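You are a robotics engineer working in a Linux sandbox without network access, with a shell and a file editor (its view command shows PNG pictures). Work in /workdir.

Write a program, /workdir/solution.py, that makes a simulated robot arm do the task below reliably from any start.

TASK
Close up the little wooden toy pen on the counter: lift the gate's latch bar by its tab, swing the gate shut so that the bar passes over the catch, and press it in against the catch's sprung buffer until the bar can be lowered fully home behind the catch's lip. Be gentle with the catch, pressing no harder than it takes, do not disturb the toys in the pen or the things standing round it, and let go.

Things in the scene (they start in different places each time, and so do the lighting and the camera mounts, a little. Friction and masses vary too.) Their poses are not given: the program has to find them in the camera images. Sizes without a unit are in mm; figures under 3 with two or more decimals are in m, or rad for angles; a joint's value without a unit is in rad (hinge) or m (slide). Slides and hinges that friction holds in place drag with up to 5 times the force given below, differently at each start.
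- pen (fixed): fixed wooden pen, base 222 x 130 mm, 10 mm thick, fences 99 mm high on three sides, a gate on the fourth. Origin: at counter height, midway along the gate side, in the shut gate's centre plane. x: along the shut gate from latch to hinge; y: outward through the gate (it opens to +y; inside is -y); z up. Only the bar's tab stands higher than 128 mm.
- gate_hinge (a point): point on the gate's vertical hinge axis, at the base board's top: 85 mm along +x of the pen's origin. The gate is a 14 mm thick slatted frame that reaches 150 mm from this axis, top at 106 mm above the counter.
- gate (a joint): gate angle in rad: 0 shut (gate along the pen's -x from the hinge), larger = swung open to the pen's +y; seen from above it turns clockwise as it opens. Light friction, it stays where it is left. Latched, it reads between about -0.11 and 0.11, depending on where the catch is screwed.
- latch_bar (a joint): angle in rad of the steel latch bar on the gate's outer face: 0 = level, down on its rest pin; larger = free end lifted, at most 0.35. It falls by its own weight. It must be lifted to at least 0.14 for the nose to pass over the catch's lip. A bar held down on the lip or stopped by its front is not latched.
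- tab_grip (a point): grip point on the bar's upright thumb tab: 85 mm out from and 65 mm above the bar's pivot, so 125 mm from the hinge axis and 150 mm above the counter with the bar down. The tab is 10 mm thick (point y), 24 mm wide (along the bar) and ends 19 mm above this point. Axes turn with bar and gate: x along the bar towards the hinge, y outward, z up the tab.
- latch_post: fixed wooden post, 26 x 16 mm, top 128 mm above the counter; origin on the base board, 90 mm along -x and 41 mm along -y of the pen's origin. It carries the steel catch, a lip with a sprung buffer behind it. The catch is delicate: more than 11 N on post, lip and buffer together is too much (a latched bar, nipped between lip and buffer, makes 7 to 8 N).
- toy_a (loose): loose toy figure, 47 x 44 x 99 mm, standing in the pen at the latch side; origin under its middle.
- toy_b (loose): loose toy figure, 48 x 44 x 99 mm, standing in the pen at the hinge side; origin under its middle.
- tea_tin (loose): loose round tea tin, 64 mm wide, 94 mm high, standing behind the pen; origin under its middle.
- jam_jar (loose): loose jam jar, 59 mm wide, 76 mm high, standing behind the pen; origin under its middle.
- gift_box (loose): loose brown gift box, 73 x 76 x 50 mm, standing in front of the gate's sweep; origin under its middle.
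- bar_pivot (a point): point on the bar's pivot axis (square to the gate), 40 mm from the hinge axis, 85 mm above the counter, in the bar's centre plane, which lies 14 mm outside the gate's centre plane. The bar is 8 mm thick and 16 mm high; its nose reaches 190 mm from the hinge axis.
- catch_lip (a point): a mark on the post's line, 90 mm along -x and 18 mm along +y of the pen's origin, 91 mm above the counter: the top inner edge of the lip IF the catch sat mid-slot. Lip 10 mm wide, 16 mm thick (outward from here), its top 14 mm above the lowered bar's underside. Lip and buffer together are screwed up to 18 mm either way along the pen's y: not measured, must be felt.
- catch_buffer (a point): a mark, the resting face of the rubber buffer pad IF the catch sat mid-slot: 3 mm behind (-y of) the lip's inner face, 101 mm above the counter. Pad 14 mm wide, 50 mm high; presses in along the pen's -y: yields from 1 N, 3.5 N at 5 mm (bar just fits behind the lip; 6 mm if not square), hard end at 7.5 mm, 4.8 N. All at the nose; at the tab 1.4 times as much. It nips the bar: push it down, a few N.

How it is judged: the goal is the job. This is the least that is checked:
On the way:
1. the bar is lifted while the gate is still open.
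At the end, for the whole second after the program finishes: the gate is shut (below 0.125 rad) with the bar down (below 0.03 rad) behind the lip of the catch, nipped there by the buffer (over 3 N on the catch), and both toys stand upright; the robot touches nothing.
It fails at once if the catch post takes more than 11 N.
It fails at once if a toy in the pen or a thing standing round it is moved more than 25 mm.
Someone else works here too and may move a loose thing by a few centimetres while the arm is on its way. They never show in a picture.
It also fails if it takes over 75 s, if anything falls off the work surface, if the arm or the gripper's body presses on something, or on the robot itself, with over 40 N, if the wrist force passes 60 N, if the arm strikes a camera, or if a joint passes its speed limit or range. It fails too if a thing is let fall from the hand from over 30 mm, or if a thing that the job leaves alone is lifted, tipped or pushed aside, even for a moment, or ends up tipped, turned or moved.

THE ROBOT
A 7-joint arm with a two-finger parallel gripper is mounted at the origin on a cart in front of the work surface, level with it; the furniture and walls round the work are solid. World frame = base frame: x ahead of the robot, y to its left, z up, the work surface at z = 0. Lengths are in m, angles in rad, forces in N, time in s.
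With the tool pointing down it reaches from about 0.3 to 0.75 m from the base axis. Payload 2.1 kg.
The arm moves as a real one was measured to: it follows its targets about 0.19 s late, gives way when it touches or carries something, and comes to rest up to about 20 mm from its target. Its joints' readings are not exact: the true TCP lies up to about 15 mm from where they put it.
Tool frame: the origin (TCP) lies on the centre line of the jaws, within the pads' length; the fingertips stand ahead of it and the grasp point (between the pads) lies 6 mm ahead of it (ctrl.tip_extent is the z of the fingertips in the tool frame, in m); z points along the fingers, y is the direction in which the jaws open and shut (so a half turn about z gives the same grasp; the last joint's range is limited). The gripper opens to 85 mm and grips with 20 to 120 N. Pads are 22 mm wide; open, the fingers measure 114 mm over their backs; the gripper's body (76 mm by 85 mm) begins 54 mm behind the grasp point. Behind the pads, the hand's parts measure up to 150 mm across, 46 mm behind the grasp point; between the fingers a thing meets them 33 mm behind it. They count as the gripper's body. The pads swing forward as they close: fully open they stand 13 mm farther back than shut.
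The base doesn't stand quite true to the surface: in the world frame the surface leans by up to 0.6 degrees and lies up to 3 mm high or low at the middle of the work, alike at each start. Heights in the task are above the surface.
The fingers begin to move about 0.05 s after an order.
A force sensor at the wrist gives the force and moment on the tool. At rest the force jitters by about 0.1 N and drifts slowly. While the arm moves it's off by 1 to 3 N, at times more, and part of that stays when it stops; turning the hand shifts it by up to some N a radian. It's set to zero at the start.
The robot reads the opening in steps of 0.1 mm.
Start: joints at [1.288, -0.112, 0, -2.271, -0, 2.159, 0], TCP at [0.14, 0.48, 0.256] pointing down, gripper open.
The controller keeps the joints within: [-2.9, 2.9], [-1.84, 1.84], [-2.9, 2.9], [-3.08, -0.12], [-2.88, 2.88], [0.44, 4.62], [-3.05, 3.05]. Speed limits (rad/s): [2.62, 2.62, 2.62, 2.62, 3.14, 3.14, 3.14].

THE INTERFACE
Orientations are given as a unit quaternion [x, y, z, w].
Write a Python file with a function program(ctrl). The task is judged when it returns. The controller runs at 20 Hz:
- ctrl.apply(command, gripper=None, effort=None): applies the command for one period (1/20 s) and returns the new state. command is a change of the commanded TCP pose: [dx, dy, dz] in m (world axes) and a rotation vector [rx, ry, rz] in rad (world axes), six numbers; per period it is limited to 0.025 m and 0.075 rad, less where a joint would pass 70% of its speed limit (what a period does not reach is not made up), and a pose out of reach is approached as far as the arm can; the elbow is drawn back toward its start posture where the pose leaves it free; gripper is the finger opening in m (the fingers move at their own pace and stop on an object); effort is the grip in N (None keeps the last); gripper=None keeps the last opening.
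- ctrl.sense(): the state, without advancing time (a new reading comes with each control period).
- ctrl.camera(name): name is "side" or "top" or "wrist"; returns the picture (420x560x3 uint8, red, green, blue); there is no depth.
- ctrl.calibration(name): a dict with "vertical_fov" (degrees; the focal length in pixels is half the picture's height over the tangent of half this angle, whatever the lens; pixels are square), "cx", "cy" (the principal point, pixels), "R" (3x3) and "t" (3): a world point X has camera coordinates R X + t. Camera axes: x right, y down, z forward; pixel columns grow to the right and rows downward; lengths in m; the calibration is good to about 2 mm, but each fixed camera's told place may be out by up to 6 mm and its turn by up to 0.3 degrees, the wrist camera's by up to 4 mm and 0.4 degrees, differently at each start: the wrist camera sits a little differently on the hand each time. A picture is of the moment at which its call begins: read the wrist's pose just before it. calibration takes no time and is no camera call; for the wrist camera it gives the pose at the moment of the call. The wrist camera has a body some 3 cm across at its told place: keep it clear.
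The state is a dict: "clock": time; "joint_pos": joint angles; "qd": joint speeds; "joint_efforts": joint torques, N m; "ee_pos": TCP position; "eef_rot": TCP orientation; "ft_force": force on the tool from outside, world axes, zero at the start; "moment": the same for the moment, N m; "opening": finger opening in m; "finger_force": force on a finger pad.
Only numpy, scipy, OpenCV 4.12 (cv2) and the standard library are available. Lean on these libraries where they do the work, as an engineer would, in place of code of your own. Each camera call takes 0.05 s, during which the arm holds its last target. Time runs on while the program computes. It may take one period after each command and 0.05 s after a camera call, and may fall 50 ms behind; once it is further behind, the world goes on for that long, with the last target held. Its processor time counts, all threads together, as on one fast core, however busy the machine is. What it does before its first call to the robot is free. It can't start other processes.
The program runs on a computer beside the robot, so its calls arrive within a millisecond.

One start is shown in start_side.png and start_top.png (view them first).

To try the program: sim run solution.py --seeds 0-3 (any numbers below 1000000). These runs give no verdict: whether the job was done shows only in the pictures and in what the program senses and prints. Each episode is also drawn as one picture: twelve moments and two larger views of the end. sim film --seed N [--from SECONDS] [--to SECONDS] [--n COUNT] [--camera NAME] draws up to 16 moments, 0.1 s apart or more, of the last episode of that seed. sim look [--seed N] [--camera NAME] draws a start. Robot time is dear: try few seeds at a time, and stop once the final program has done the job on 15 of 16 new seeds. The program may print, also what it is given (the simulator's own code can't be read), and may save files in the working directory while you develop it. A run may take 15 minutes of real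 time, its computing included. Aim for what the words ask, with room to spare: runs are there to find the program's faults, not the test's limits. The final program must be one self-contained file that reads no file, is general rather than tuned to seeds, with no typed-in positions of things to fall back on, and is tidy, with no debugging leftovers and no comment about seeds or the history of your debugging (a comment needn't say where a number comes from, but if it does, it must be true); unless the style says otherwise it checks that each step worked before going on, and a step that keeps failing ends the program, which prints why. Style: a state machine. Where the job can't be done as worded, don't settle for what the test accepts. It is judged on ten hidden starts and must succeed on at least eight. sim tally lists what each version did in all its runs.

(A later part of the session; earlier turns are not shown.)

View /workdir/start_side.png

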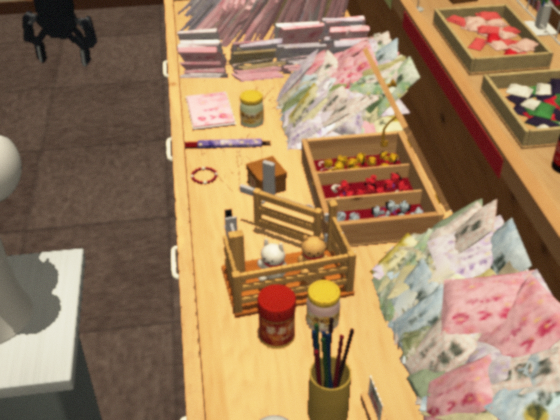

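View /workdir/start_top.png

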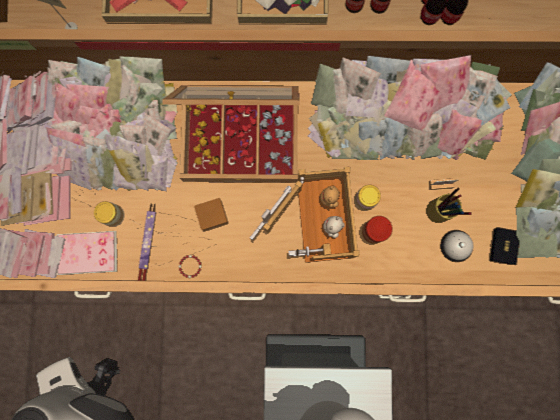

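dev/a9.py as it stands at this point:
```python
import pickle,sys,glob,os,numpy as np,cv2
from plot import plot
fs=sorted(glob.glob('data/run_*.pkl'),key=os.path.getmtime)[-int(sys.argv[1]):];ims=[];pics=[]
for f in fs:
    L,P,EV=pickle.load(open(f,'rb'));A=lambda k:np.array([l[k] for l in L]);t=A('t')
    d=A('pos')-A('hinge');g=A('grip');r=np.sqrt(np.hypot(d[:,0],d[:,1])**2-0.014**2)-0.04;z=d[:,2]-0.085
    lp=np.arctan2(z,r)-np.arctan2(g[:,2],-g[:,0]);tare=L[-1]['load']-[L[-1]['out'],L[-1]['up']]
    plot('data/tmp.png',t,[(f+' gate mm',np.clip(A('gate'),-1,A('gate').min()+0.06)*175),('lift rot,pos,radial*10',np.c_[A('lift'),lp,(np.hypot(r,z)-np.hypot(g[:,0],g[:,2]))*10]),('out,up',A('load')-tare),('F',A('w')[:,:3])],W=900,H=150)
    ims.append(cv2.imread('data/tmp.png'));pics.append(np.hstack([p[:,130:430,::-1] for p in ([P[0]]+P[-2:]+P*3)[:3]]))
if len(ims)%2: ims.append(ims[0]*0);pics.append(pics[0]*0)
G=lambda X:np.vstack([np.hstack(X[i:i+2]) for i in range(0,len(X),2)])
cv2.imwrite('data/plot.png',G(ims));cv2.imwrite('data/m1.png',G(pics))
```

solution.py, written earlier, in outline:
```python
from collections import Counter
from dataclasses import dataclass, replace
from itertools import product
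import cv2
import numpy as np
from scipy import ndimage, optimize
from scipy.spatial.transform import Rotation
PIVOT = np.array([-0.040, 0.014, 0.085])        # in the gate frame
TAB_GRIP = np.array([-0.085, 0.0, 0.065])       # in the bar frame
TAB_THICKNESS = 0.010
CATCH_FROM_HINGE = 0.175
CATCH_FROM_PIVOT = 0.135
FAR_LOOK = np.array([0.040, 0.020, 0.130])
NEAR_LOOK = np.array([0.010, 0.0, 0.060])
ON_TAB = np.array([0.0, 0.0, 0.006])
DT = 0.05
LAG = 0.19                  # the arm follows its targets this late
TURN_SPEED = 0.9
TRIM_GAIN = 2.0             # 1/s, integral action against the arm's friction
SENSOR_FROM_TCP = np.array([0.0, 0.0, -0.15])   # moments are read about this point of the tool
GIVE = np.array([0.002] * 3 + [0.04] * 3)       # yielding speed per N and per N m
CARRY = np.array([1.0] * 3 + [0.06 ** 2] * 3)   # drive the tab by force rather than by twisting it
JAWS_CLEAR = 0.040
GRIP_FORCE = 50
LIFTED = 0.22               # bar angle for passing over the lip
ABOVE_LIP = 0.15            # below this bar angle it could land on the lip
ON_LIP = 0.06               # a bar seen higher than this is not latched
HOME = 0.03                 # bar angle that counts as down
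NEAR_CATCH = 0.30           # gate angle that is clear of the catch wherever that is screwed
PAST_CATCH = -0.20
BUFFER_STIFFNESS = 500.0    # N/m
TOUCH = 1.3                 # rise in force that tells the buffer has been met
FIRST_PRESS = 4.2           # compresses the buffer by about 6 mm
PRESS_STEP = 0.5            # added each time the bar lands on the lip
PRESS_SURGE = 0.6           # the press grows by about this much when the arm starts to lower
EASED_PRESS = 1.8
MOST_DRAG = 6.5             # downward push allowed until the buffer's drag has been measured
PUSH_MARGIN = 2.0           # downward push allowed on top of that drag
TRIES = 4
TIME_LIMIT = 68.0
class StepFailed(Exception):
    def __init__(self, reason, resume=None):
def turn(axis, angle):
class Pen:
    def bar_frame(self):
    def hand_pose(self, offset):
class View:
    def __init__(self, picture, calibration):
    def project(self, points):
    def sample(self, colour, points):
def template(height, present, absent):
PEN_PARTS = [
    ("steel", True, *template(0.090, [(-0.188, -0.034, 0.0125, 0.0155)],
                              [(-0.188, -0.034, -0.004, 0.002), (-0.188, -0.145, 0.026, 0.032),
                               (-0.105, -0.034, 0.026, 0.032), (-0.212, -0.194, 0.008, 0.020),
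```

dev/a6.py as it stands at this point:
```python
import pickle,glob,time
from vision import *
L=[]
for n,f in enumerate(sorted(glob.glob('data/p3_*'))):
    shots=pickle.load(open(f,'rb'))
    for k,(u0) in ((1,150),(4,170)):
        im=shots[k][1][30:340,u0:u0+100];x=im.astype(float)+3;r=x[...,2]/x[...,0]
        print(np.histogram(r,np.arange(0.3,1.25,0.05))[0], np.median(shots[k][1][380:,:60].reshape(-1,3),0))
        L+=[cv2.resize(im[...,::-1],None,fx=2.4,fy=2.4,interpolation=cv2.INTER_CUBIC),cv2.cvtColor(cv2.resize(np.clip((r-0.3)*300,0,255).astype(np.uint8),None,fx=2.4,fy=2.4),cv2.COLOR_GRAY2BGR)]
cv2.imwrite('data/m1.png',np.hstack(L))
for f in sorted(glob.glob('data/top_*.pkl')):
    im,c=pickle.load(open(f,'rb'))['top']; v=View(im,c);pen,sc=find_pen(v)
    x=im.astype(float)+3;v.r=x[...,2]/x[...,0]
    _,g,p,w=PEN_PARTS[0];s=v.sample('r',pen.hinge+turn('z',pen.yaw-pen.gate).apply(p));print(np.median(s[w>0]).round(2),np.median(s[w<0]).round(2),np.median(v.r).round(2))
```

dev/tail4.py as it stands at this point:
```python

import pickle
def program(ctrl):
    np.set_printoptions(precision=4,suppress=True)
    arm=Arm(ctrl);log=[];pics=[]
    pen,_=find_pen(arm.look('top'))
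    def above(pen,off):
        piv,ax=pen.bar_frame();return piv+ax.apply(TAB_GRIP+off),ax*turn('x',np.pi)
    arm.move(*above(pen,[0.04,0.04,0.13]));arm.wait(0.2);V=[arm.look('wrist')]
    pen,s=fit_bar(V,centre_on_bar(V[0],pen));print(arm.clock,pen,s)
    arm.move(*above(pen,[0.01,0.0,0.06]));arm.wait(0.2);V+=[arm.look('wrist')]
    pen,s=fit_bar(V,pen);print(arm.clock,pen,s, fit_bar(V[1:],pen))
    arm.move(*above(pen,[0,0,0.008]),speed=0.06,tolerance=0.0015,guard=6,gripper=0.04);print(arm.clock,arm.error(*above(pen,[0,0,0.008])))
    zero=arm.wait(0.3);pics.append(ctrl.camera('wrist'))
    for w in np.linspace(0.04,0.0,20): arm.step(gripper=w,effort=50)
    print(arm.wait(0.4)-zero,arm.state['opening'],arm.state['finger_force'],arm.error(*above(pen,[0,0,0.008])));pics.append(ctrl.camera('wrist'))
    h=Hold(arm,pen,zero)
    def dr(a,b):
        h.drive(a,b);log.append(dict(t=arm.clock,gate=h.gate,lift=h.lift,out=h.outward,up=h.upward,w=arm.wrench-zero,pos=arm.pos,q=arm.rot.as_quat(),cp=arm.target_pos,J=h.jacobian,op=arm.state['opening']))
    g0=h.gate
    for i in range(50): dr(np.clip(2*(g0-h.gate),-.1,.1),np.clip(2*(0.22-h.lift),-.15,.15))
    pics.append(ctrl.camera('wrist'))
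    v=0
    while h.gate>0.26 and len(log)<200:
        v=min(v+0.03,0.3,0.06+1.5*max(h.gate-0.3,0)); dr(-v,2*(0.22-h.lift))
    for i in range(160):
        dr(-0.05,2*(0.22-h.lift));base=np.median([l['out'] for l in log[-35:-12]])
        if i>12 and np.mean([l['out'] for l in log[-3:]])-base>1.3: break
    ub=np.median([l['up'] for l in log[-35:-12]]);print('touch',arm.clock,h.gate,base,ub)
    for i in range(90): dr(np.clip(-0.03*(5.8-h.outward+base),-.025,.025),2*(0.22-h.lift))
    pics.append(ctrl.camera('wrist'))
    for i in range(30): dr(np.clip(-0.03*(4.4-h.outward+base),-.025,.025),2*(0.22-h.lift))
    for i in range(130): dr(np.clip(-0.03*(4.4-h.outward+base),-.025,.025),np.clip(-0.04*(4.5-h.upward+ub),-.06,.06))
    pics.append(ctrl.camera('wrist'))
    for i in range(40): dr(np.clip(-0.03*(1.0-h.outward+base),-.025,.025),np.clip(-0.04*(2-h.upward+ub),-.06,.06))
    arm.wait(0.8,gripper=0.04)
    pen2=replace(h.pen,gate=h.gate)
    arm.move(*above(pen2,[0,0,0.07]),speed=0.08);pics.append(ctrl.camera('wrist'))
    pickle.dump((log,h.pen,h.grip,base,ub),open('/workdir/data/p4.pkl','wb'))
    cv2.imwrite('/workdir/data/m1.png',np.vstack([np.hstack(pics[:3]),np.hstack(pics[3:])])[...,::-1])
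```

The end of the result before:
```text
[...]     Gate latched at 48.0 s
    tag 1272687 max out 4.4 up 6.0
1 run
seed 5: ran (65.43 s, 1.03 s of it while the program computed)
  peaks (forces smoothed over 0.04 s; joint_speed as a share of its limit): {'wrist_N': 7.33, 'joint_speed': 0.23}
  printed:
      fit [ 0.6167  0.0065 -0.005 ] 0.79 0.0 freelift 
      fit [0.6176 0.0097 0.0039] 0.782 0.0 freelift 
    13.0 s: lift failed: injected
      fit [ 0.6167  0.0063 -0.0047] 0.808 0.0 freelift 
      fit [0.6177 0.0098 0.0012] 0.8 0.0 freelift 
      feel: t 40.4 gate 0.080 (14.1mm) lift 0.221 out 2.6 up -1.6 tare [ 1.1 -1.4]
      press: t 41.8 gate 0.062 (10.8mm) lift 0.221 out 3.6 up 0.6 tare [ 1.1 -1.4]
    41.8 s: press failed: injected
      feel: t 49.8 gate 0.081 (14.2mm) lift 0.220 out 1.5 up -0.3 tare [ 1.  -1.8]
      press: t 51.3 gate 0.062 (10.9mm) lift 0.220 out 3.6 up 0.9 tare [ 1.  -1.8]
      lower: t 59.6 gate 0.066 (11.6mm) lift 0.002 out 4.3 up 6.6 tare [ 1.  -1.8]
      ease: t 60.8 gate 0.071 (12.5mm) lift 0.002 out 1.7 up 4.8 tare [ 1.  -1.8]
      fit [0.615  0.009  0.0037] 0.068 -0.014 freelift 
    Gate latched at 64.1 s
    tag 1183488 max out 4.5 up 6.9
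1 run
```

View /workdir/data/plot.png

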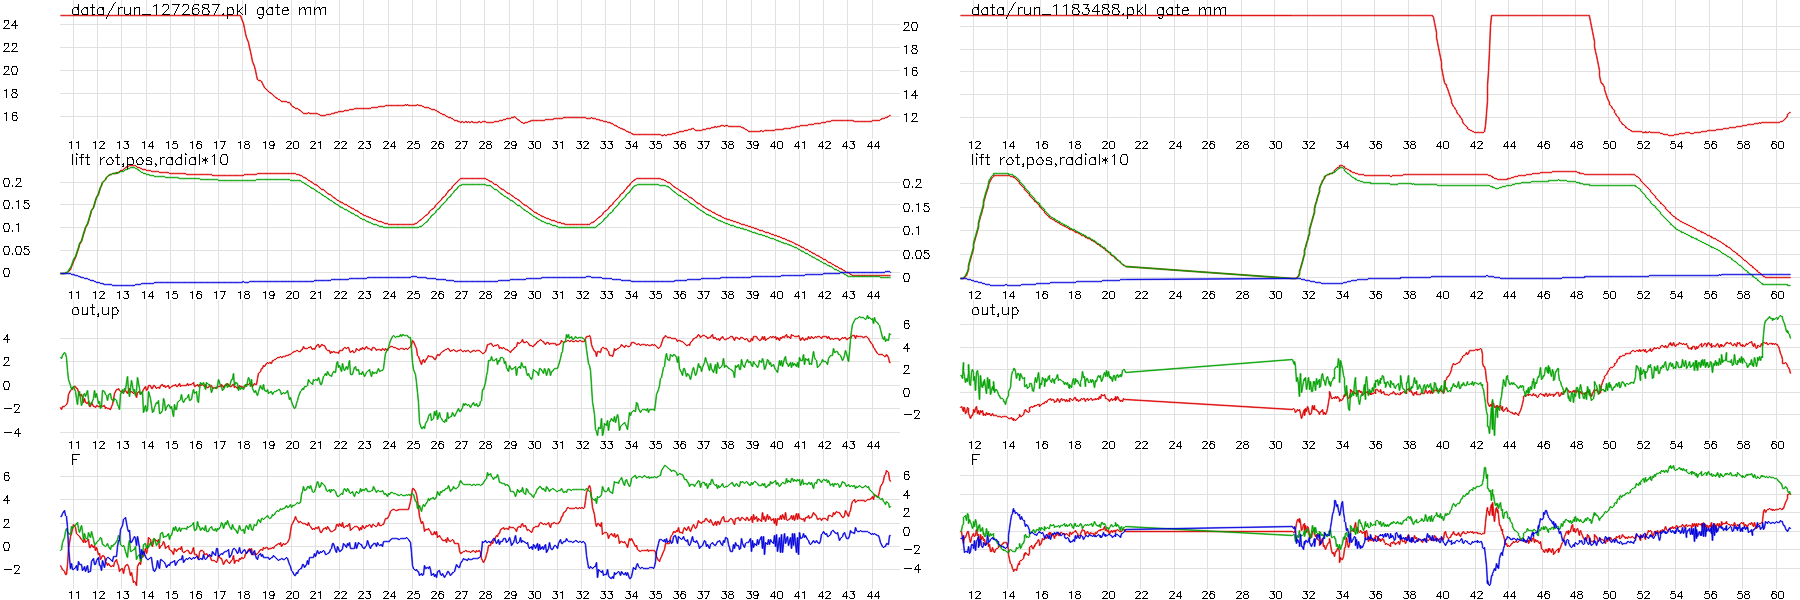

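```bash
cd /workdir; cat > dev/a10.py <<'E'
import sys,pickle,glob;sys.path.insert(0,'.')
from solution import *
for f in sorted(glob.glob('data/top_*.pkl')):
    v=View(*pickle.load(open(f,'rb'))['top']);p=search_pen(v);print(p.hinge.round(3),round(p.yaw,2),round(p.gate,2),part_scores(v,p).round(2))
E
python3 dev/a10.py; sed -n '14,62p;345,520p' solution.py; awk 'length>112' solution.py
```

```text
[0.604 0.069 0.   ] 6.14 0.86 [1.   0.89 0.49]
[ 0.612 -0.018  0.   ] 6.23 0.57 [1.   1.   0.36]
[0.602 0.134 0.   ] 0.13 0.54 [0.98 1.   0.78]
[0.605 0.142 0.   ] 0.15 0.87 [1.   0.86 0.54]
[0.599 0.002 0.   ] 6.25 0.8 [0.99 1.   0.35]
[0.61  0.013 0.   ] 0.08 0.8 [0.99 0.79 0.75]
[0.6  0.01 0.  ] 0.04 0.86 [0.99 0.89 0.66]
[0.619 0.068 0.   ] -0.03 0.88 [1.  1.  0.5]
[0.627 0.025 0.   ] 0.03 0.79 [0.98 0.9  0.45]
[0.606 0.004 0.   ] 6.1 0.62 [0.98 0.82 0.43]
[0.611 0.016 0.   ] 6.21 0.8 [0.94 0.84 0.49]
[0.615 0.103 0.   ] 6.17 0.53 [1.   0.93 0.62]
from scipy import ndimage, optimize
from scipy.spatial.transform import Rotation

# Pen and gate frames: origin on the hinge axis at counter height, x from latch to hinge,
# y outward. Bar frame: origin at the bar's pivot, axes as the gate's when the bar is down.
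PIVOT = np.array([-0.040, 0.014, 0.085])        # in the gate frame
TAB_GRIP = np.array([-0.085, 0.0, 0.065])       # in the bar frame
TAB_THICKNESS = 0.010
CATCH_FROM_HINGE = 0.175
CATCH_FROM_PIVOT = 0.135

# TCP places relative to the tab's grip point, in the bar frame
FAR_LOOK = np.array([0.040, 0.020, 0.130])
NEAR_LOOK = np.array([0.010, 0.0, 0.060])
ON_TAB = np.array([0.0, 0.0, 0.006])

DT = 0.05
LAG = 0.19                  # the arm follows its targets this late
TURN_SPEED = 0.9
TRIM_GAIN = 2.0             # 1/s, integral action against the arm's friction
SENSOR_FROM_TCP = np.array([0.0, 0.0, -0.15])   # moments are read about this point of the tool
GIVE = np.array([0.002] * 3 + [0.04] * 3)       # yielding speed per N and per N m
CARRY = np.array([1.0] * 3 + [0.06 ** 2] * 3)   # drive the tab by force rather than by twisting it
JAWS_CLEAR = 0.040
GRIP_FORCE = 50

LIFTED = 0.22               # bar angle for passing over the lip
ABOVE_LIP = 0.15            # below this bar angle it could land on the lip
ON_LIP = 0.06               # a bar seen higher than this is not latched
HOME = 0.03                 # bar angle that counts as down
NEAR_CATCH = 0.30           # gate angle that is clear of the catch wherever that is screwed
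PAST_CATCH = -0.20
BUFFER_STIFFNESS = 500.0    # N/m
TOUCH = 1.3                 # rise in force that tells the buffer has been met
FIRST_PRESS = 4.2           # compresses the buffer by about 6 mm
PRESS_STEP = 0.5            # added each time the bar lands on the lip
PRESS_SURGE = 0.6           # the press grows by about this much when the arm starts to lower
EASED_PRESS = 1.8
MOST_DRAG = 6.5             # downward push allowed until the buffer's drag has been measured
PUSH_MARGIN = 2.0           # downward push allowed on top of that drag

TRIES = 4
TIME_LIMIT = 68.0


class StepFailed(Exception):
    """A step's check failed; `resume` may name a state other than the usual one to go on with."""

    def __init__(self, reason, resume=None):
    def rate_to_lift(self, angle, speed=0.15):
        return np.clip(2.0 * (angle - self.lift), -speed, speed)

    def rate_to_press(self, force):
        return np.clip(0.03 * (self.outward - force), -0.02, 0.03)

    def rate_to_push_down(self, force):
        """Lowers the bar with at most this force, slowest at the height of the lip."""
        speed = np.interp(self.lift, [ON_LIP, 0.09, 0.125, ABOVE_LIP], [0.03, 0.018, 0.018, 0.04])
        return np.clip(0.025 * (self.upward - force), -speed, speed)

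    def has_tab(self):
        return abs(self.arm.opening - TAB_THICKNESS) < 0.004 and self.arm.finger_force > 10


# ------------------------------------------------------------------ the job
class Latching:
    """State machine: each state does a step, checks it and returns the next state's name."""

    AFTER_FAILURE = {"find_pen": "find_pen", "measure_bar": "measure_bar", "grasp": "start_over",
                     "lift": "start_over", "swing": "start_over", "feel": "lift", "press": "lift",
                     "lower": "press", "ease": "lift", "release": "release", "verify": "verify",
                     "start_over": "start_over"}

    def __init__(self, ctrl):
        self.arm = Arm(ctrl)
        self.pen = self.hold = None
        self.press_force = FIRST_PRESS
        self.touch_gate = self.push = None

    def run(self):
        state, failures = "find_pen", Counter()
        while state != "done":
            try:
                state = getattr(self, state)()
            except StepFailed as reason:
                failures[state] += 1
                print(f"{self.arm.clock:.1f} s: {state} failed: {reason}")
                if failures[state] >= TRIES or self.arm.clock > TIME_LIMIT:
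                    print(f"Giving up at {state}: {reason}")
                    self.put_down()
                    return
                state = reason.resume or self.AFTER_FAILURE[state]
        print(f"Gate latched at {self.arm.clock:.1f} s")

    def holding(self, seconds, complaint):
        """Control periods for a step with the tab in hand; fails if they run out."""
        for _ in range(round(seconds / DT)):
            if not self.hold.has_tab():
                raise StepFailed("the tab is not between the fingers")
            if np.linalg.norm(self.hold.wrench[:3]) > 25:
                raise StepFailed("the hand is jammed")
            if self.arm.clock > TIME_LIMIT:
                raise StepFailed("out of time")
            yield self.hold
        raise StepFailed(complaint)

    def put_down(self):
        """Unload the catch, rest the bar on whatever is under it and open the fingers."""
        hold = self.hold
        if hold is None:
            return
        for _ in range(round(8.0 / DT)):
            resting = hold.lift < 0.01 or hold.upward > 3.0
            if not hold.has_tab() or (resting and hold.outward < EASED_PRESS):
                break
            hold.drive(max(hold.rate_to_press(1.0), 0.0), 0.0 if resting else hold.rate_to_push_down(4.0))
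        self.open_hand()

    def open_hand(self):
        self.arm.set_jaws(JAWS_CLEAR, 1.0)
        if self.hold is not None:
            self.pen, self.hold = replace(self.hold.pen, lift=0.0), None

    def rise(self):
        self.arm.move(*self.pen.hand_pose(NEAR_LOOK), speed=0.06, guard=15.0)

    # ---- states
    def find_pen(self):
        view = self.arm.look("top")
        self.pen = search_pen(view)
        scores = part_scores(view, self.pen)
        if np.any(scores < [0.5, 0.25, 0.15]):
            raise StepFailed(f"no pen in the top picture (bar, catch, board match {scores.round(2)})")
        return "measure_bar"

    def measure_bar(self):
        maybe_on_lip = self.pen.gate < NEAR_CATCH
        for offset, reach in ((FAR_LOOK, 80), (NEAR_LOOK, 30)):
            self.arm.move(*self.pen.hand_pose(offset), gripper=0.085)
            self.pen = fit_bar(self.arm.look("wrist"), self.pen, reach, free_lift=maybe_on_lip)
        return "grasp"

    def grasp(self):
        self.arm.move(*self.pen.hand_pose(ON_TAB), speed=0.06, tolerance=0.0015, guard=6.0, gripper=JAWS_CLEAR)
        zero = self.arm.wait(0.3)
        self.arm.set_jaws(0.0, 1.0)
        self.hold = Hold(self.arm, self.pen, zero)
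        if not self.hold.has_tab():
            raise StepFailed(f"the fingers closed to {self.arm.opening * 1000:.1f} mm")
        return "lift"

    def lift(self):
        gate = self.hold.gate
        for hold in self.holding(5.0, "the bar does not come up"):
            hold.drive(np.clip(gate - hold.gate, -0.05, 0.05), hold.rate_to_lift(LIFTED))
            if abs(hold.lift - LIFTED) < 0.01:
                return "swing"

    def swing(self):
        """Bring the gate, bar lifted, to just short of where the catch could be."""
        rate = 0.0
        for hold in self.holding(8.0, "the gate does not swing"):
            way = NEAR_CATCH - hold.gate
            if abs(way) < 0.02:
                return "feel"
            rate = min(rate + 0.02, 0.3, 0.04 + 1.2 * abs(way))
            hold.drive(np.sign(way) * rate, hold.rate_to_lift(LIFTED))

    def feel(self):
        """Creep shut until the buffer pushes back; the load just before that is the tare."""
        loads = []
        for hold in self.holding(14.0, "the gate does not reach the catch"):
            hold.drive(-0.05, hold.rate_to_lift(LIFTED))
            if hold.gate < NEAR_CATCH - 0.03:       # by now the hinge's friction acts one way only
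                loads.append(hold.load)
            if hold.gate < PAST_CATCH:
                raise StepFailed("no buffer was felt")
            if len(loads) > 24:
                free = np.median(loads[-36:-12], 0)
                if np.mean(loads[-3:], 0)[0] - free[0] > TOUCH:
                    hold.tare, self.touch_gate = free, hold.gate
                    return "press"

    def press(self):
        """Press in, with the bar lifted, and check that what it presses on yields like the buffer."""
        wanted, forces = self.press_force - PRESS_SURGE, []
        for hold in self.holding(8.0, "the pressing force is not reached"):
            hold.drive(hold.rate_to_press(wanted), hold.rate_to_lift(LIFTED, 0.06))
            forces.append(hold.outward)
            if len(forces) > 12 and np.mean(forces[-12:]) > wanted - 0.2 and hold.lift > LIFTED - 0.02:
                depth = (self.touch_gate - hold.gate) * CATCH_FROM_HINGE
                if depth < 0.4 * (wanted - TOUCH) / BUFFER_STIFFNESS:
                    raise StepFailed(f"what the bar met yields only {depth * 1000:.1f} mm: not the buffer")
                return "lower"

    def lower(self):
        """Slide the bar down the pressed buffer, pushing little harder than the buffer drags."""
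        lifts, pushes = [], []
        for hold in self.holding(14.0, "the bar does not go down"):
            lifts.append(hold.lift)
            pushes.append(hold.upward)
            drags = [push for lift, push in zip(lifts, pushes)
                     if hold.lift + 0.01 < lift < min(hold.lift + 0.05, lifts[0] - 0.02)]
            self.push = np.median(drags) + PUSH_MARGIN if len(drags) > 4 else MOST_DRAG
            press = self.press_force - np.interp(hold.lift, [ABOVE_LIP, LIFTED], [0.0, PRESS_SURGE])
            hold.drive(hold.rate_to_press(press), hold.rate_to_push_down(self.push))
            if len(lifts) > 8 and lifts[-8] - hold.lift < 0.002 and np.mean(pushes[-4:]) > self.push - 0.6:
                if hold.lift > HOME:
                    self.press_force += PRESS_STEP
                    raise StepFailed(f"the bar is held up at {hold.lift:.3f} rad")
                return "ease"

    def ease(self):
        """Hand the buffer's push over to the lip; the gate must not follow the hand out."""
        pressed_gate, forces = self.hold.gate, []
        for hold in self.holding(5.0, "the pressing force does not ease"):
            hold.drive(hold.rate_to_press(EASED_PRESS), np.clip(hold.rate_to_push_down(self.push - 1.0), -0.01, 0.01))
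            forces.append(hold.outward)
            if np.mean(forces[-3:]) < EASED_PRESS + 0.4:
                if (hold.gate - pressed_gate) * CATCH_FROM_HINGE > 0.004 or hold.lift > HOME:
                    raise StepFailed("the lip does not hold the bar")
                return "release"

    def release(self):
        self.open_hand()
            hold.drive(hold.rate_to_press(EASED_PRESS), np.clip(hold.rate_to_push_down(self.push - 1.0), -0.01, 0.01))
```

```bash
cd /workdir; python3 - <<'E'
s=open('solution.py').read()
a="            hold.drive(hold.rate_to_press(EASED_PRESS), np.clip(hold.rate_to_push_down(self.push - 1.0), -0.01, 0.01))\n"
s=s.replace(a,"""            keep_down = np.clip(hold.rate_to_push_down(self.push - 1.0), -0.01, 0.01)
            hold.drive(hold.rate_to_press(EASED_PRESS), keep_down)
""")
open('solution.py','w').write(s)
E
sim run solution.py --seeds 100-103
```

```text
seed 100: ran (35.32 s, 1.07 s of it while the program computed)
  peaks (forces smoothed over 0.04 s; joint_speed as a share of its limit): {'wrist_N': 8.04, 'joint_speed': 0.19}
  printed:
    Gate latched at 34.0 s
seed 101: ran (34.69 s, 1.14 s of it while the program computed)
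  peaks (forces smoothed over 0.04 s; joint_speed as a share of its limit): {'wrist_N': 6.59, 'joint_speed': 0.21}
  printed:
    Gate latched at 33.3 s
seed 102: ran (37.14 s, 1.14 s of it while the program computed)
  peaks (forces smoothed over 0.04 s; joint_speed as a share of its limit): {'wrist_N': 7.86, 'joint_speed': 0.21}
  printed:
    Gate latched at 35.8 s
seed 103: ran (37.24 s, 1.09 s of it while the program computed)
  peaks (forces smoothed over 0.04 s; joint_speed as a share of its limit): {'wrist_N': 6.34, 'joint_speed': 0.22}
  printed:
    Gate latched at 35.9 s
seed 100 drawn, picture: /workdir/pics/film_31_100.png
seed 101 drawn, picture: /workdir/pics/film_31_101.png
seed 102 drawn, picture: /workdir/pics/film_31_102.png
seed 103 drawn, picture: /workdir/pics/film_31_103.png
4 run
```

View /workdir/pics/film_31_100.png

```bash
cd /workdir; sim run solution.py --seeds 104-109 | grep -v drawn
```

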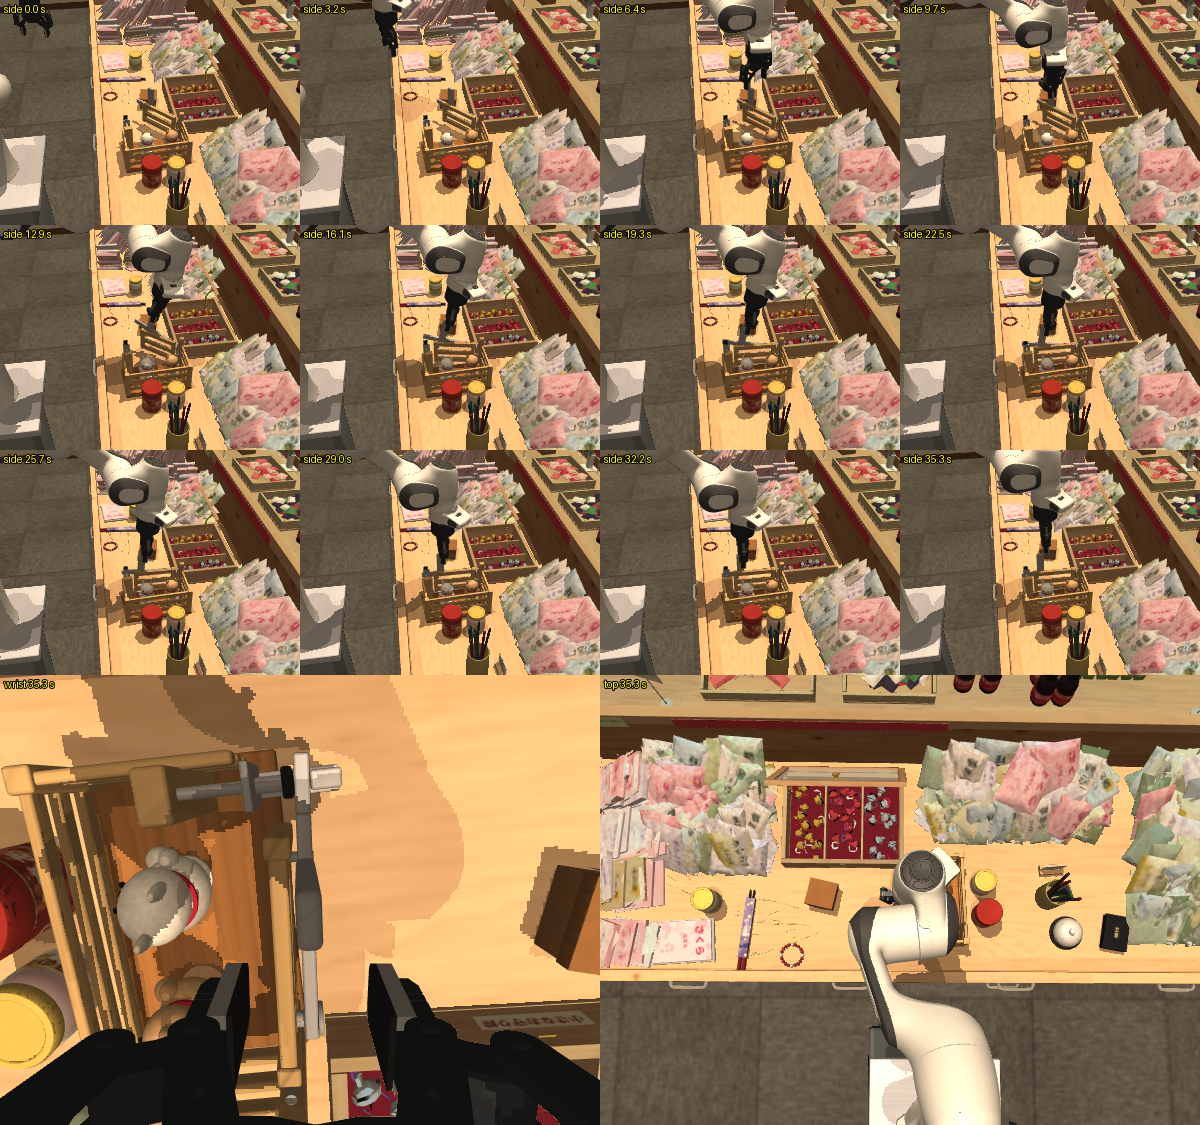

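```text
seed 104: ran (34.49 s, 0.94 s of it while the program computed)
  peaks (forces smoothed over 0.04 s; joint_speed as a share of its limit): {'wrist_N': 7.83, 'joint_speed': 0.18}
  printed:
    Gate latched at 33.1 s
seed 105: ran (44.57 s, 1.02 s of it while the program computed)
  peaks (forces smoothed over 0.04 s; joint_speed as a share of its limit): {'wrist_N': 8.12, 'joint_speed': 0.23}
  printed:
    27.3 s: lower failed: the bar is held up at 0.113 rad
    Gate latched at 43.2 s
seed 106: ran (44.63 s, 1.02 s of it while the program computed)
  peaks (forces smoothed over 0.04 s; joint_speed as a share of its limit): {'wrist_N': 6.56, 'joint_speed': 0.22}
  printed:
    27.6 s: lower failed: the bar is held up at 0.121 rad
    Gate latched at 43.3 s
seed 107: ran (35.44 s, 0.94 s of it while the program computed)
  peaks (forces smoothed over 0.04 s; joint_speed as a share of its limit): {'wrist_N': 7.63, 'joint_speed': 0.22}
  printed:
    Gate latched at 34.1 s
seed 108: ran (35.66 s, 1.01 s of it while the program computed)
  peaks (forces smoothed over 0.04 s; joint_speed as a share of its limit): {'wrist_N': 8.11, 'joint_speed': 0.22}
  printed:
    Gate latched at 34.3 s
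seed 109: ran (46.17 s, 1.02 s of it while the program computed)
  peaks (forces smoothed over 0.04 s; joint_speed as a share of its limit): {'wrist_N': 7.96, 'joint_speed': 0.16}
  printed:
    28.8 s: lower failed: the bar is held up at 0.108 rad
    Gate latched at 44.8 s
6 run
```

```bash
cd /workdir; cat solution.py dev/wrap.py > dev/t.py; sim run dev/t.py --seeds 105-106 | grep -v drawn; python3 dev/a9.py 2
```

View /workdir/data/plot.png

```text
seed 105: ran (44.71 s, 0.96 s of it while the program computed)
  peaks (forces smoothed over 0.04 s; joint_speed as a share of its limit): {'wrist_N': 8.27, 'joint_speed': 0.23}
  printed:
      fit [ 0.6249  0.1228 -0.0017] 0.627 0.0 freelift 
      fit [0.625  0.1266 0.0065] 0.621 0.0 freelift 
      feel: t 21.8 gate -0.063 (-11.0mm) lift 0.220 out 2.6 up 0.2 tare [ 1. -0.]
      press: t 23.3 gate -0.081 (-14.2mm) lift 0.220 out 3.6 up -0.8 tare [ 1. -0.]
      lower: t 27.4 gate -0.079 (-13.8mm) lift 0.113 out 4.3 up 4.3 tare [ 1. -0.]
    27.4 s: lower failed: the bar is held up at 0.113 rad
      press: t 29.7 gate -0.089 (-15.5mm) lift 0.201 out 4.3 up -2.6 tare [ 1. -0.]
      lower: t 39.0 gate -0.076 (-13.4mm) lift -0.003 out 4.9 up 5.5 tare [ 1. -0.]
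      ease: t 40.0 gate -0.071 (-12.4mm) lift -0.003 out 1.9 up 4.8 tare [ 1. -0.]
      fit [0.6209 0.1275 0.006 ] -0.077 -0.02 freelift 
    Gate latched at 43.4 s
    tag 1499354 max out 5.1 up 5.7
seed 106: ran (44.79 s, 0.99 s of it while the program computed)
  peaks (forces smoothed over 0.04 s; joint_speed as a share of its limit): {'wrist_N': 6.51, 'joint_speed': 0.22}
  printed:
      fit [ 0.6301 -0.0358 -0.0039] 0.542 0.0 freelift 
      fit [ 0.6307 -0.0316  0.0072] 0.536 0.0 freelift 
      feel: t 22.7 gate -0.070 (-12.3mm) lift 0.220 out 2.1 up -1.4 tare [ 0.6 -1.9]
      press: t 24.3 gate -0.090 (-15.8mm) lift 0.220 out 3.6 up 0.7 tare [ 0.6 -1.9]
      lower: t 27.6 gate -0.090 (-15.7mm) lift 0.121 out 4.2 up 5.1 tare [ 0.6 -1.9]
    27.6 s: lower failed: the bar is held up at 0.121 rad
      press: t 29.8 gate -0.096 (-16.7mm) lift 0.201 out 4.6 up -1.2 tare [ 0.6 -1.9]
      lower: t 38.8 gate -0.088 (-15.4mm) lift 0.005 out 4.9 up 6.5 tare [ 0.6 -1.9]
      ease: t 40.2 gate -0.085 (-14.9mm) lift 0.005 out 2.0 up 5.6 tare [ 0.6 -1.9]
      fit [ 0.6296 -0.0319  0.0062] -0.101 -0.008 freelift 
    Gate latched at 43.4 s
    tag 752225 max out 5.1 up 6.9
2 run
```

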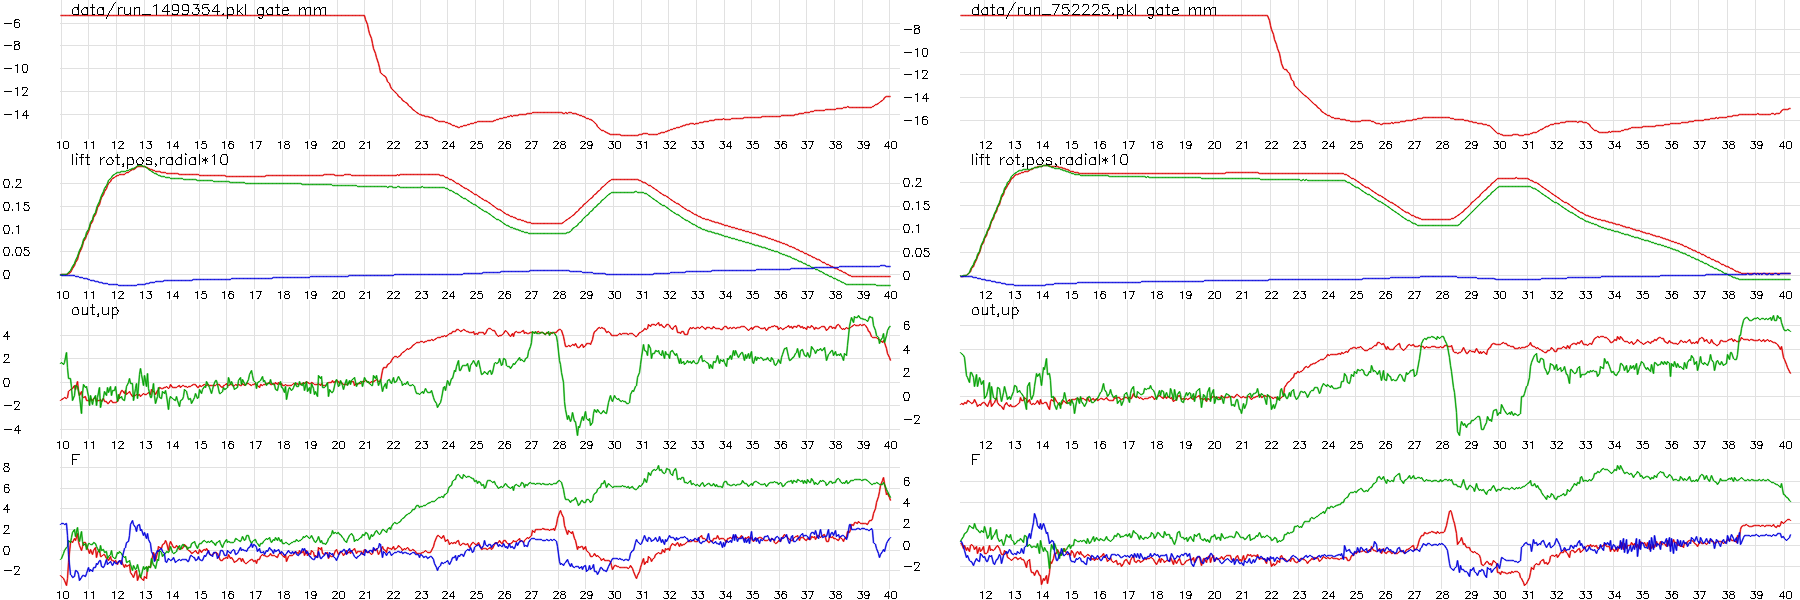

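```bash
cd /workdir; python3 - <<'E'
s=open('solution.py').read()
def rep(a,b):
    global s
    assert s.count(a)==1,a
    s=s.replace(a,b)
rep('''FIRST_PRESS = 4.2           # compresses the buffer by about 6 mm
''','''PRESS_BY_GATE = ([-0.10, 0.02, 0.12], [4.8, 4.1, 4.4])      # out of square, the bar needs more room
''')
rep("        self.press_force = FIRST_PRESS\n        self.touch_gate = self.push = None","        self.touch_gate = self.push = None\n        self.extra_press = 0.0")
rep("self.press_force += PRESS_STEP","self.extra_press += PRESS_STEP")
rep("wanted, forces = self.press_force - PRESS_SURGE","wanted, forces = self.press_force() - PRESS_SURGE")
rep("press = self.press_force - np.interp","press = self.press_force() - np.interp")
rep('''    def put_down(self):''','''    def press_force(self):
        return np.interp(self.hold.gate, *PRESS_BY_GATE) + self.extra_press

    def put_down(self):''')
open('solution.py','w').write(s)
E
sim run solution.py --seeds 200-205 | grep -v drawn
```

```text
seed 200: ran (36.63 s, 0.97 s of it while the program computed)
  peaks (forces smoothed over 0.04 s; joint_speed as a share of its limit): {'wrist_N': 6.6, 'joint_speed': 0.21}
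  printed:
    Gate latched at 35.3 s
seed 201: ran (37.47 s, 1.07 s of it while the program computed)
  peaks (forces smoothed over 0.04 s; joint_speed as a share of its limit): {'wrist_N': 7.34, 'joint_speed': 0.23}
  printed:
    Gate latched at 36.1 s
seed 202: ran (35.79 s, 0.99 s of it while the program computed)
  peaks (forces smoothed over 0.04 s; joint_speed as a share of its limit): {'wrist_N': 6.53, 'joint_speed': 0.23}
  printed:
    Gate latched at 34.4 s
seed 203: ran (36.88 s, 1.02 s of it while the program computed)
  peaks (forces smoothed over 0.04 s; joint_speed as a share of its limit): {'wrist_N': 6.44, 'joint_speed': 0.22}
  printed:
    Gate latched at 35.5 s
seed 204: ran (35.12 s, 0.92 s of it while the program computed)
  peaks (forces smoothed over 0.04 s; joint_speed as a share of its limit): {'wrist_N': 8.34, 'joint_speed': 0.22}
  printed:
    Gate latched at 33.8 s
seed 205: ran (38.12 s, 0.97 s of it while the program computed)
  peaks (forces smoothed over 0.04 s; joint_speed as a share of its limit): {'wrist_N': 7.49, 'joint_speed': 0.22}
  printed:
    Gate latched at 36.8 s
6 run
```

```bash
cd /workdir; sim run solution.py --seeds 206-210 | grep -v drawn; sim run solution.py --seeds 211-215 | grep -v drawn
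python3 - <<'E'
import cv2,glob,numpy as np
F=[sorted(glob.glob(f'/workdir/pics/film_*_{s}.png'))[-1] for s in range(200,216)]
A=[];B=[]
for s,f in zip(range(200,216),F):
    im=cv2.imread(f);w=im[715:1065,20:420].copy();cv2.putText(w,str(s),(340,20),0,0.6,(255,255,255),2);A.append(w)
    B.append(cv2.resize(np.hstack([im[65:215,105:225],im[515:665,1005:1125]]),None,fx=1.8,fy=1.8,interpolation=cv2.INTER_CUBIC))
G=lambda X:np.vstack([np.hstack(X[i:i+4]) for i in range(0,16,4)])
cv2.imwrite('/workdir/data/m1.png',G(A));cv2.imwrite('/workdir/data/m2.png',G(B))
E
sim tally | tail -20
```

View /workdir/data/m1.png

View /workdir/data/m2.png

```text
seed 206: ran (35.38 s, 0.93 s of it while the program computed)
  peaks (forces smoothed over 0.04 s; joint_speed as a share of its limit): {'wrist_N': 8.18, 'joint_speed': 0.21}
  printed:
    Gate latched at 34.0 s
seed 207: ran (37.97 s, 1.02 s of it while the program computed)
  peaks (forces smoothed over 0.04 s; joint_speed as a share of its limit): {'wrist_N': 7.62, 'joint_speed': 0.22}
  printed:
    Gate latched at 36.6 s
seed 208: ran (37.62 s, 1.02 s of it while the program computed)
  peaks (forces smoothed over 0.04 s; joint_speed as a share of its limit): {'wrist_N': 8.47, 'joint_speed': 0.19}
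  printed:
    Gate latched at 36.3 s
seed 209: ran (34.53 s, 0.97 s of it while the program computed)
  peaks (forces smoothed over 0.04 s; joint_speed as a share of its limit): {'wrist_N': 6.81, 'joint_speed': 0.22}
  printed:
    Gate latched at 33.2 s
seed 210: ran (35.19 s, 1.04 s of it while the program computed)
  peaks (forces smoothed over 0.04 s; joint_speed as a share of its limit): {'wrist_N': 6.63, 'joint_speed': 0.2}
  printed:
    Gate latched at 33.8 s
5 run
seed 211: ran (37.29 s, 1.09 s of it while the program computed)
  peaks (forces smoothed over 0.04 s; joint_speed as a share of its limit): {'wrist_N': 7.43, 'joint_speed': 0.21}
  printed:
    Gate latched at 35.9 s
seed 212: ran (43.4 s, 1.0 s of it while the program computed)
  peaks (forces smoothed over 0.04 s; joint_speed as a share of its limit): {'wrist_N': 7.37, 'joint_speed': 0.21}
  printed:
    26.1 s: lower failed: the bar is held up at 0.119 rad
    Gate latched at 42.0 s
seed 213: ran (38.46 s, 1.06 s of it while the program computed)
  peaks (forces smoothed over 0.04 s; joint_speed as a share of its limit): {'wrist_N': 7.1, 'joint_speed': 0.18}
  printed:
    Gate latched at 37.1 s
seed 214: ran (38.5 s, 1.2 s of it while the program computed)
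  peaks (forces smoothed over 0.04 s; joint_speed as a share of its limit): {'wrist_N': 6.23, 'joint_speed': 0.2}
  printed:
    Gate latched at 37.1 s
seed 215: ran (38.89 s, 0.99 s of it while the program computed)
  peaks (forces smoothed over 0.04 s; joint_speed as a share of its limit): {'wrist_N': 7.15, 'joint_speed': 0.22}
  printed:
    Gate latched at 37.5 s
5 run
versions 1-1: 1 runs
version 2, dev/p1.py: 1 runs, on seeds 0; peak wrist force 0 N, highest fall 0 mm, largest shift of a thing to be left alone 0 mm
version 3, dev/p2.py: 12 runs, on seeds 0-11; peak wrist force 0 N, highest fall 0 mm, largest shift of a thing to be left alone 0 mm
version 4, dev/p3.py: 2 runs, on seeds 0-1; peak wrist force 0 N, highest fall 0 mm, largest shift of a thing to be left alone 0 mm
version 5, dev/p4.py: 1 runs, on seeds 0; peak wrist force 6 N, highest fall 0 mm, largest shift of a thing to be left alone 0 mm
version 6, dev/t.py: 4 runs, on seeds 1-4; peak wrist force 8 N, highest fall 0 mm, largest shift of a thing to be left alone 0 mm
version 7, dev/t.py: 2 runs, on seeds 5-6; peak wrist force 7 N, highest fall 0 mm, largest shift of a thing to be left alone 0 mm
version 8, dev/t2.py: 2 runs, on seeds 2-3; peak wrist force 8 N, highest fall 0 mm, largest shift of a thing to be left alone 0 mm
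version 9, dev/t2.py: 1 runs, on seeds 2; peak wrist force 8 N, highest fall 0 mm, largest shift of a thing to be left alone 0 mm
version 10, dev/t3.py: 1 runs, on seeds 5; peak wrist force 7 N, highest fall 0 mm, largest shift of a thing to be left alone 0 mm
version 11, solution.py: 10 runs, on seeds 100-109; peak wrist force 8 N, highest fall 0 mm, largest shift of a thing to be left alone 0 mm
version 12, dev/t.py: 2 runs, on seeds 105-106; peak wrist force 8 N, highest fall 0 mm, largest shift of a thing to be left alone 0 mm
version 13, solution.py as it stands: 16 runs, on seeds 200-215; peak wrist force 8 N, highest fall 0 mm, largest shift of a thing to be left alone 0 mm
```

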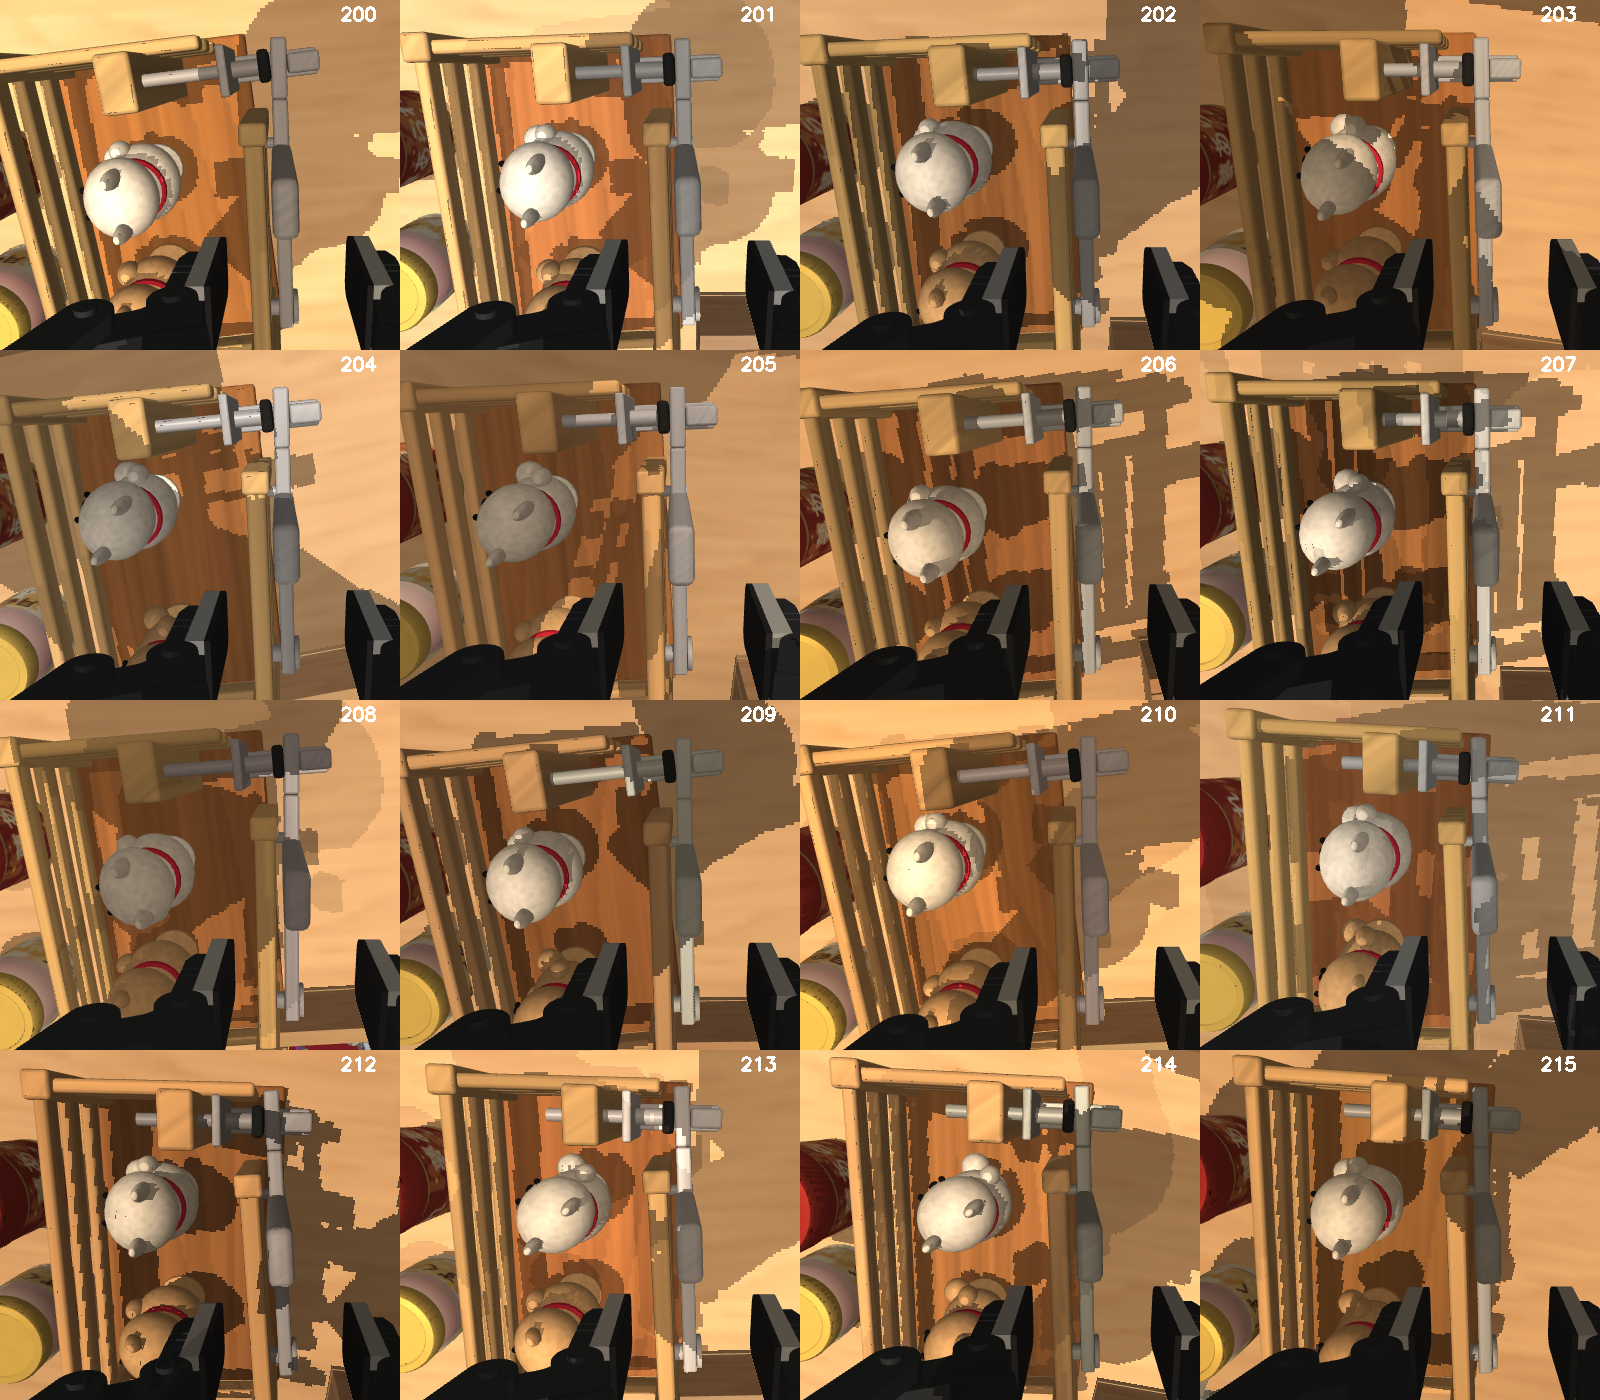

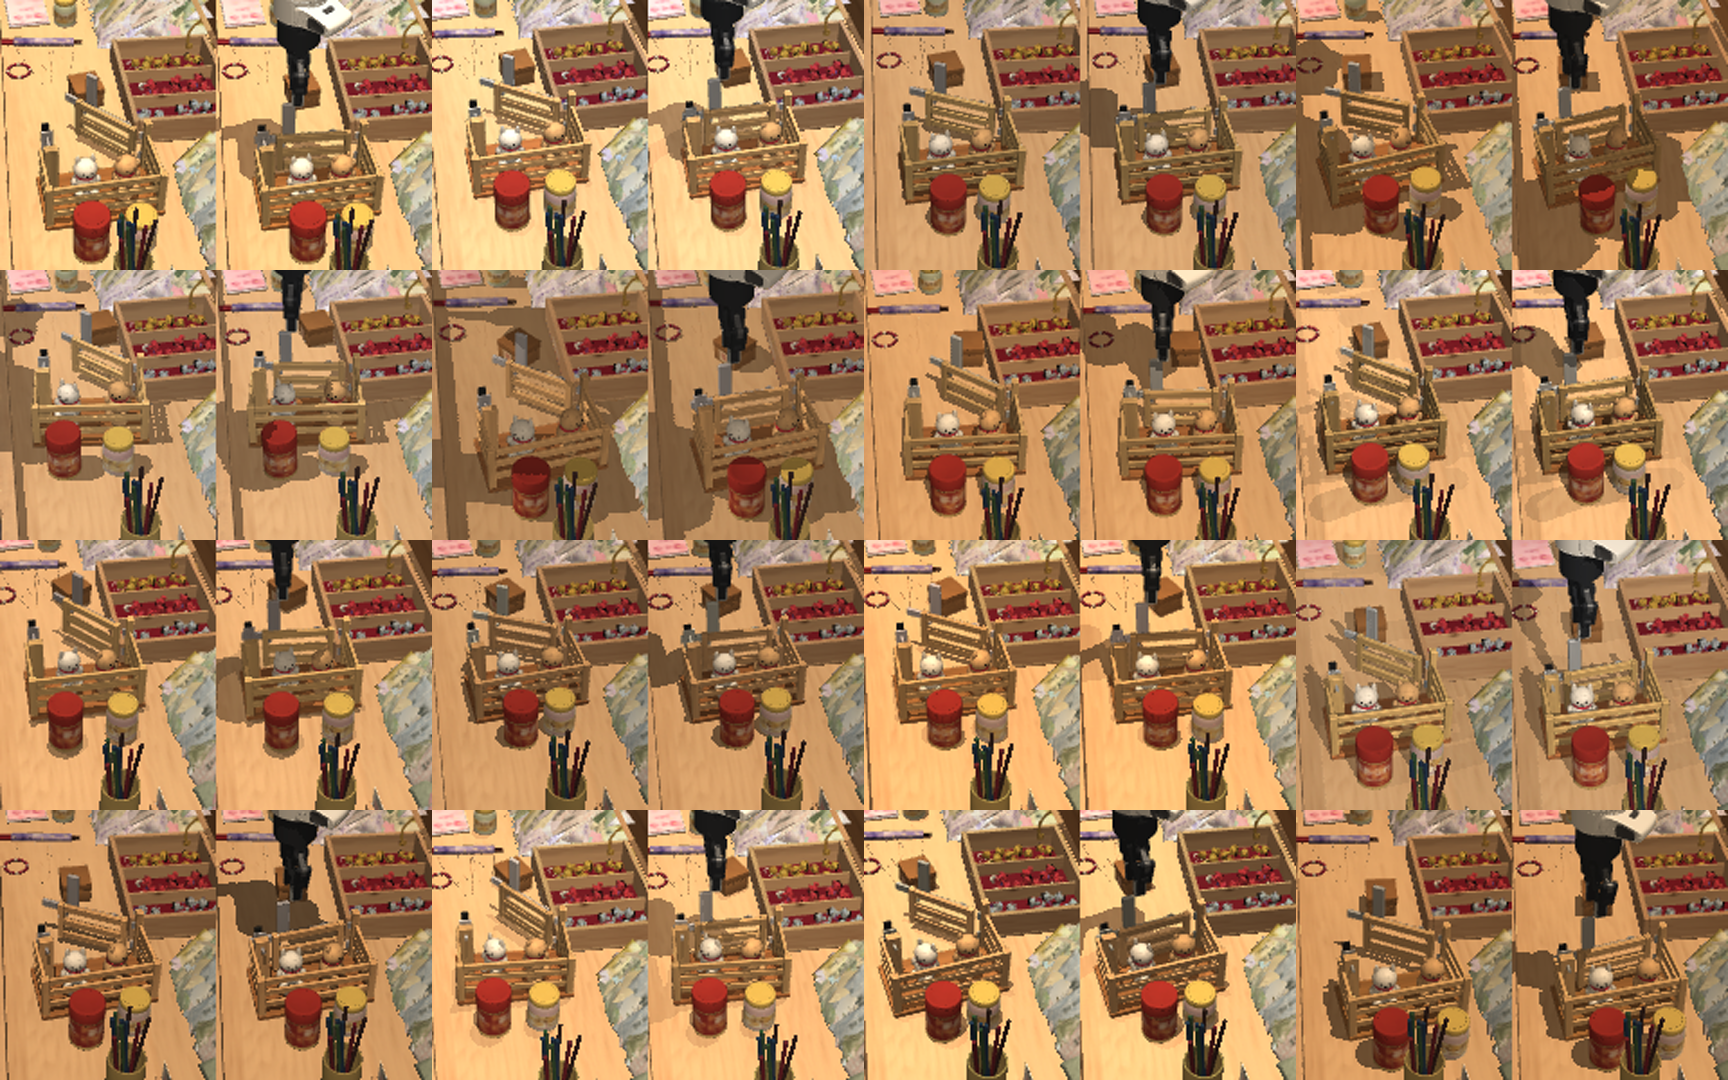

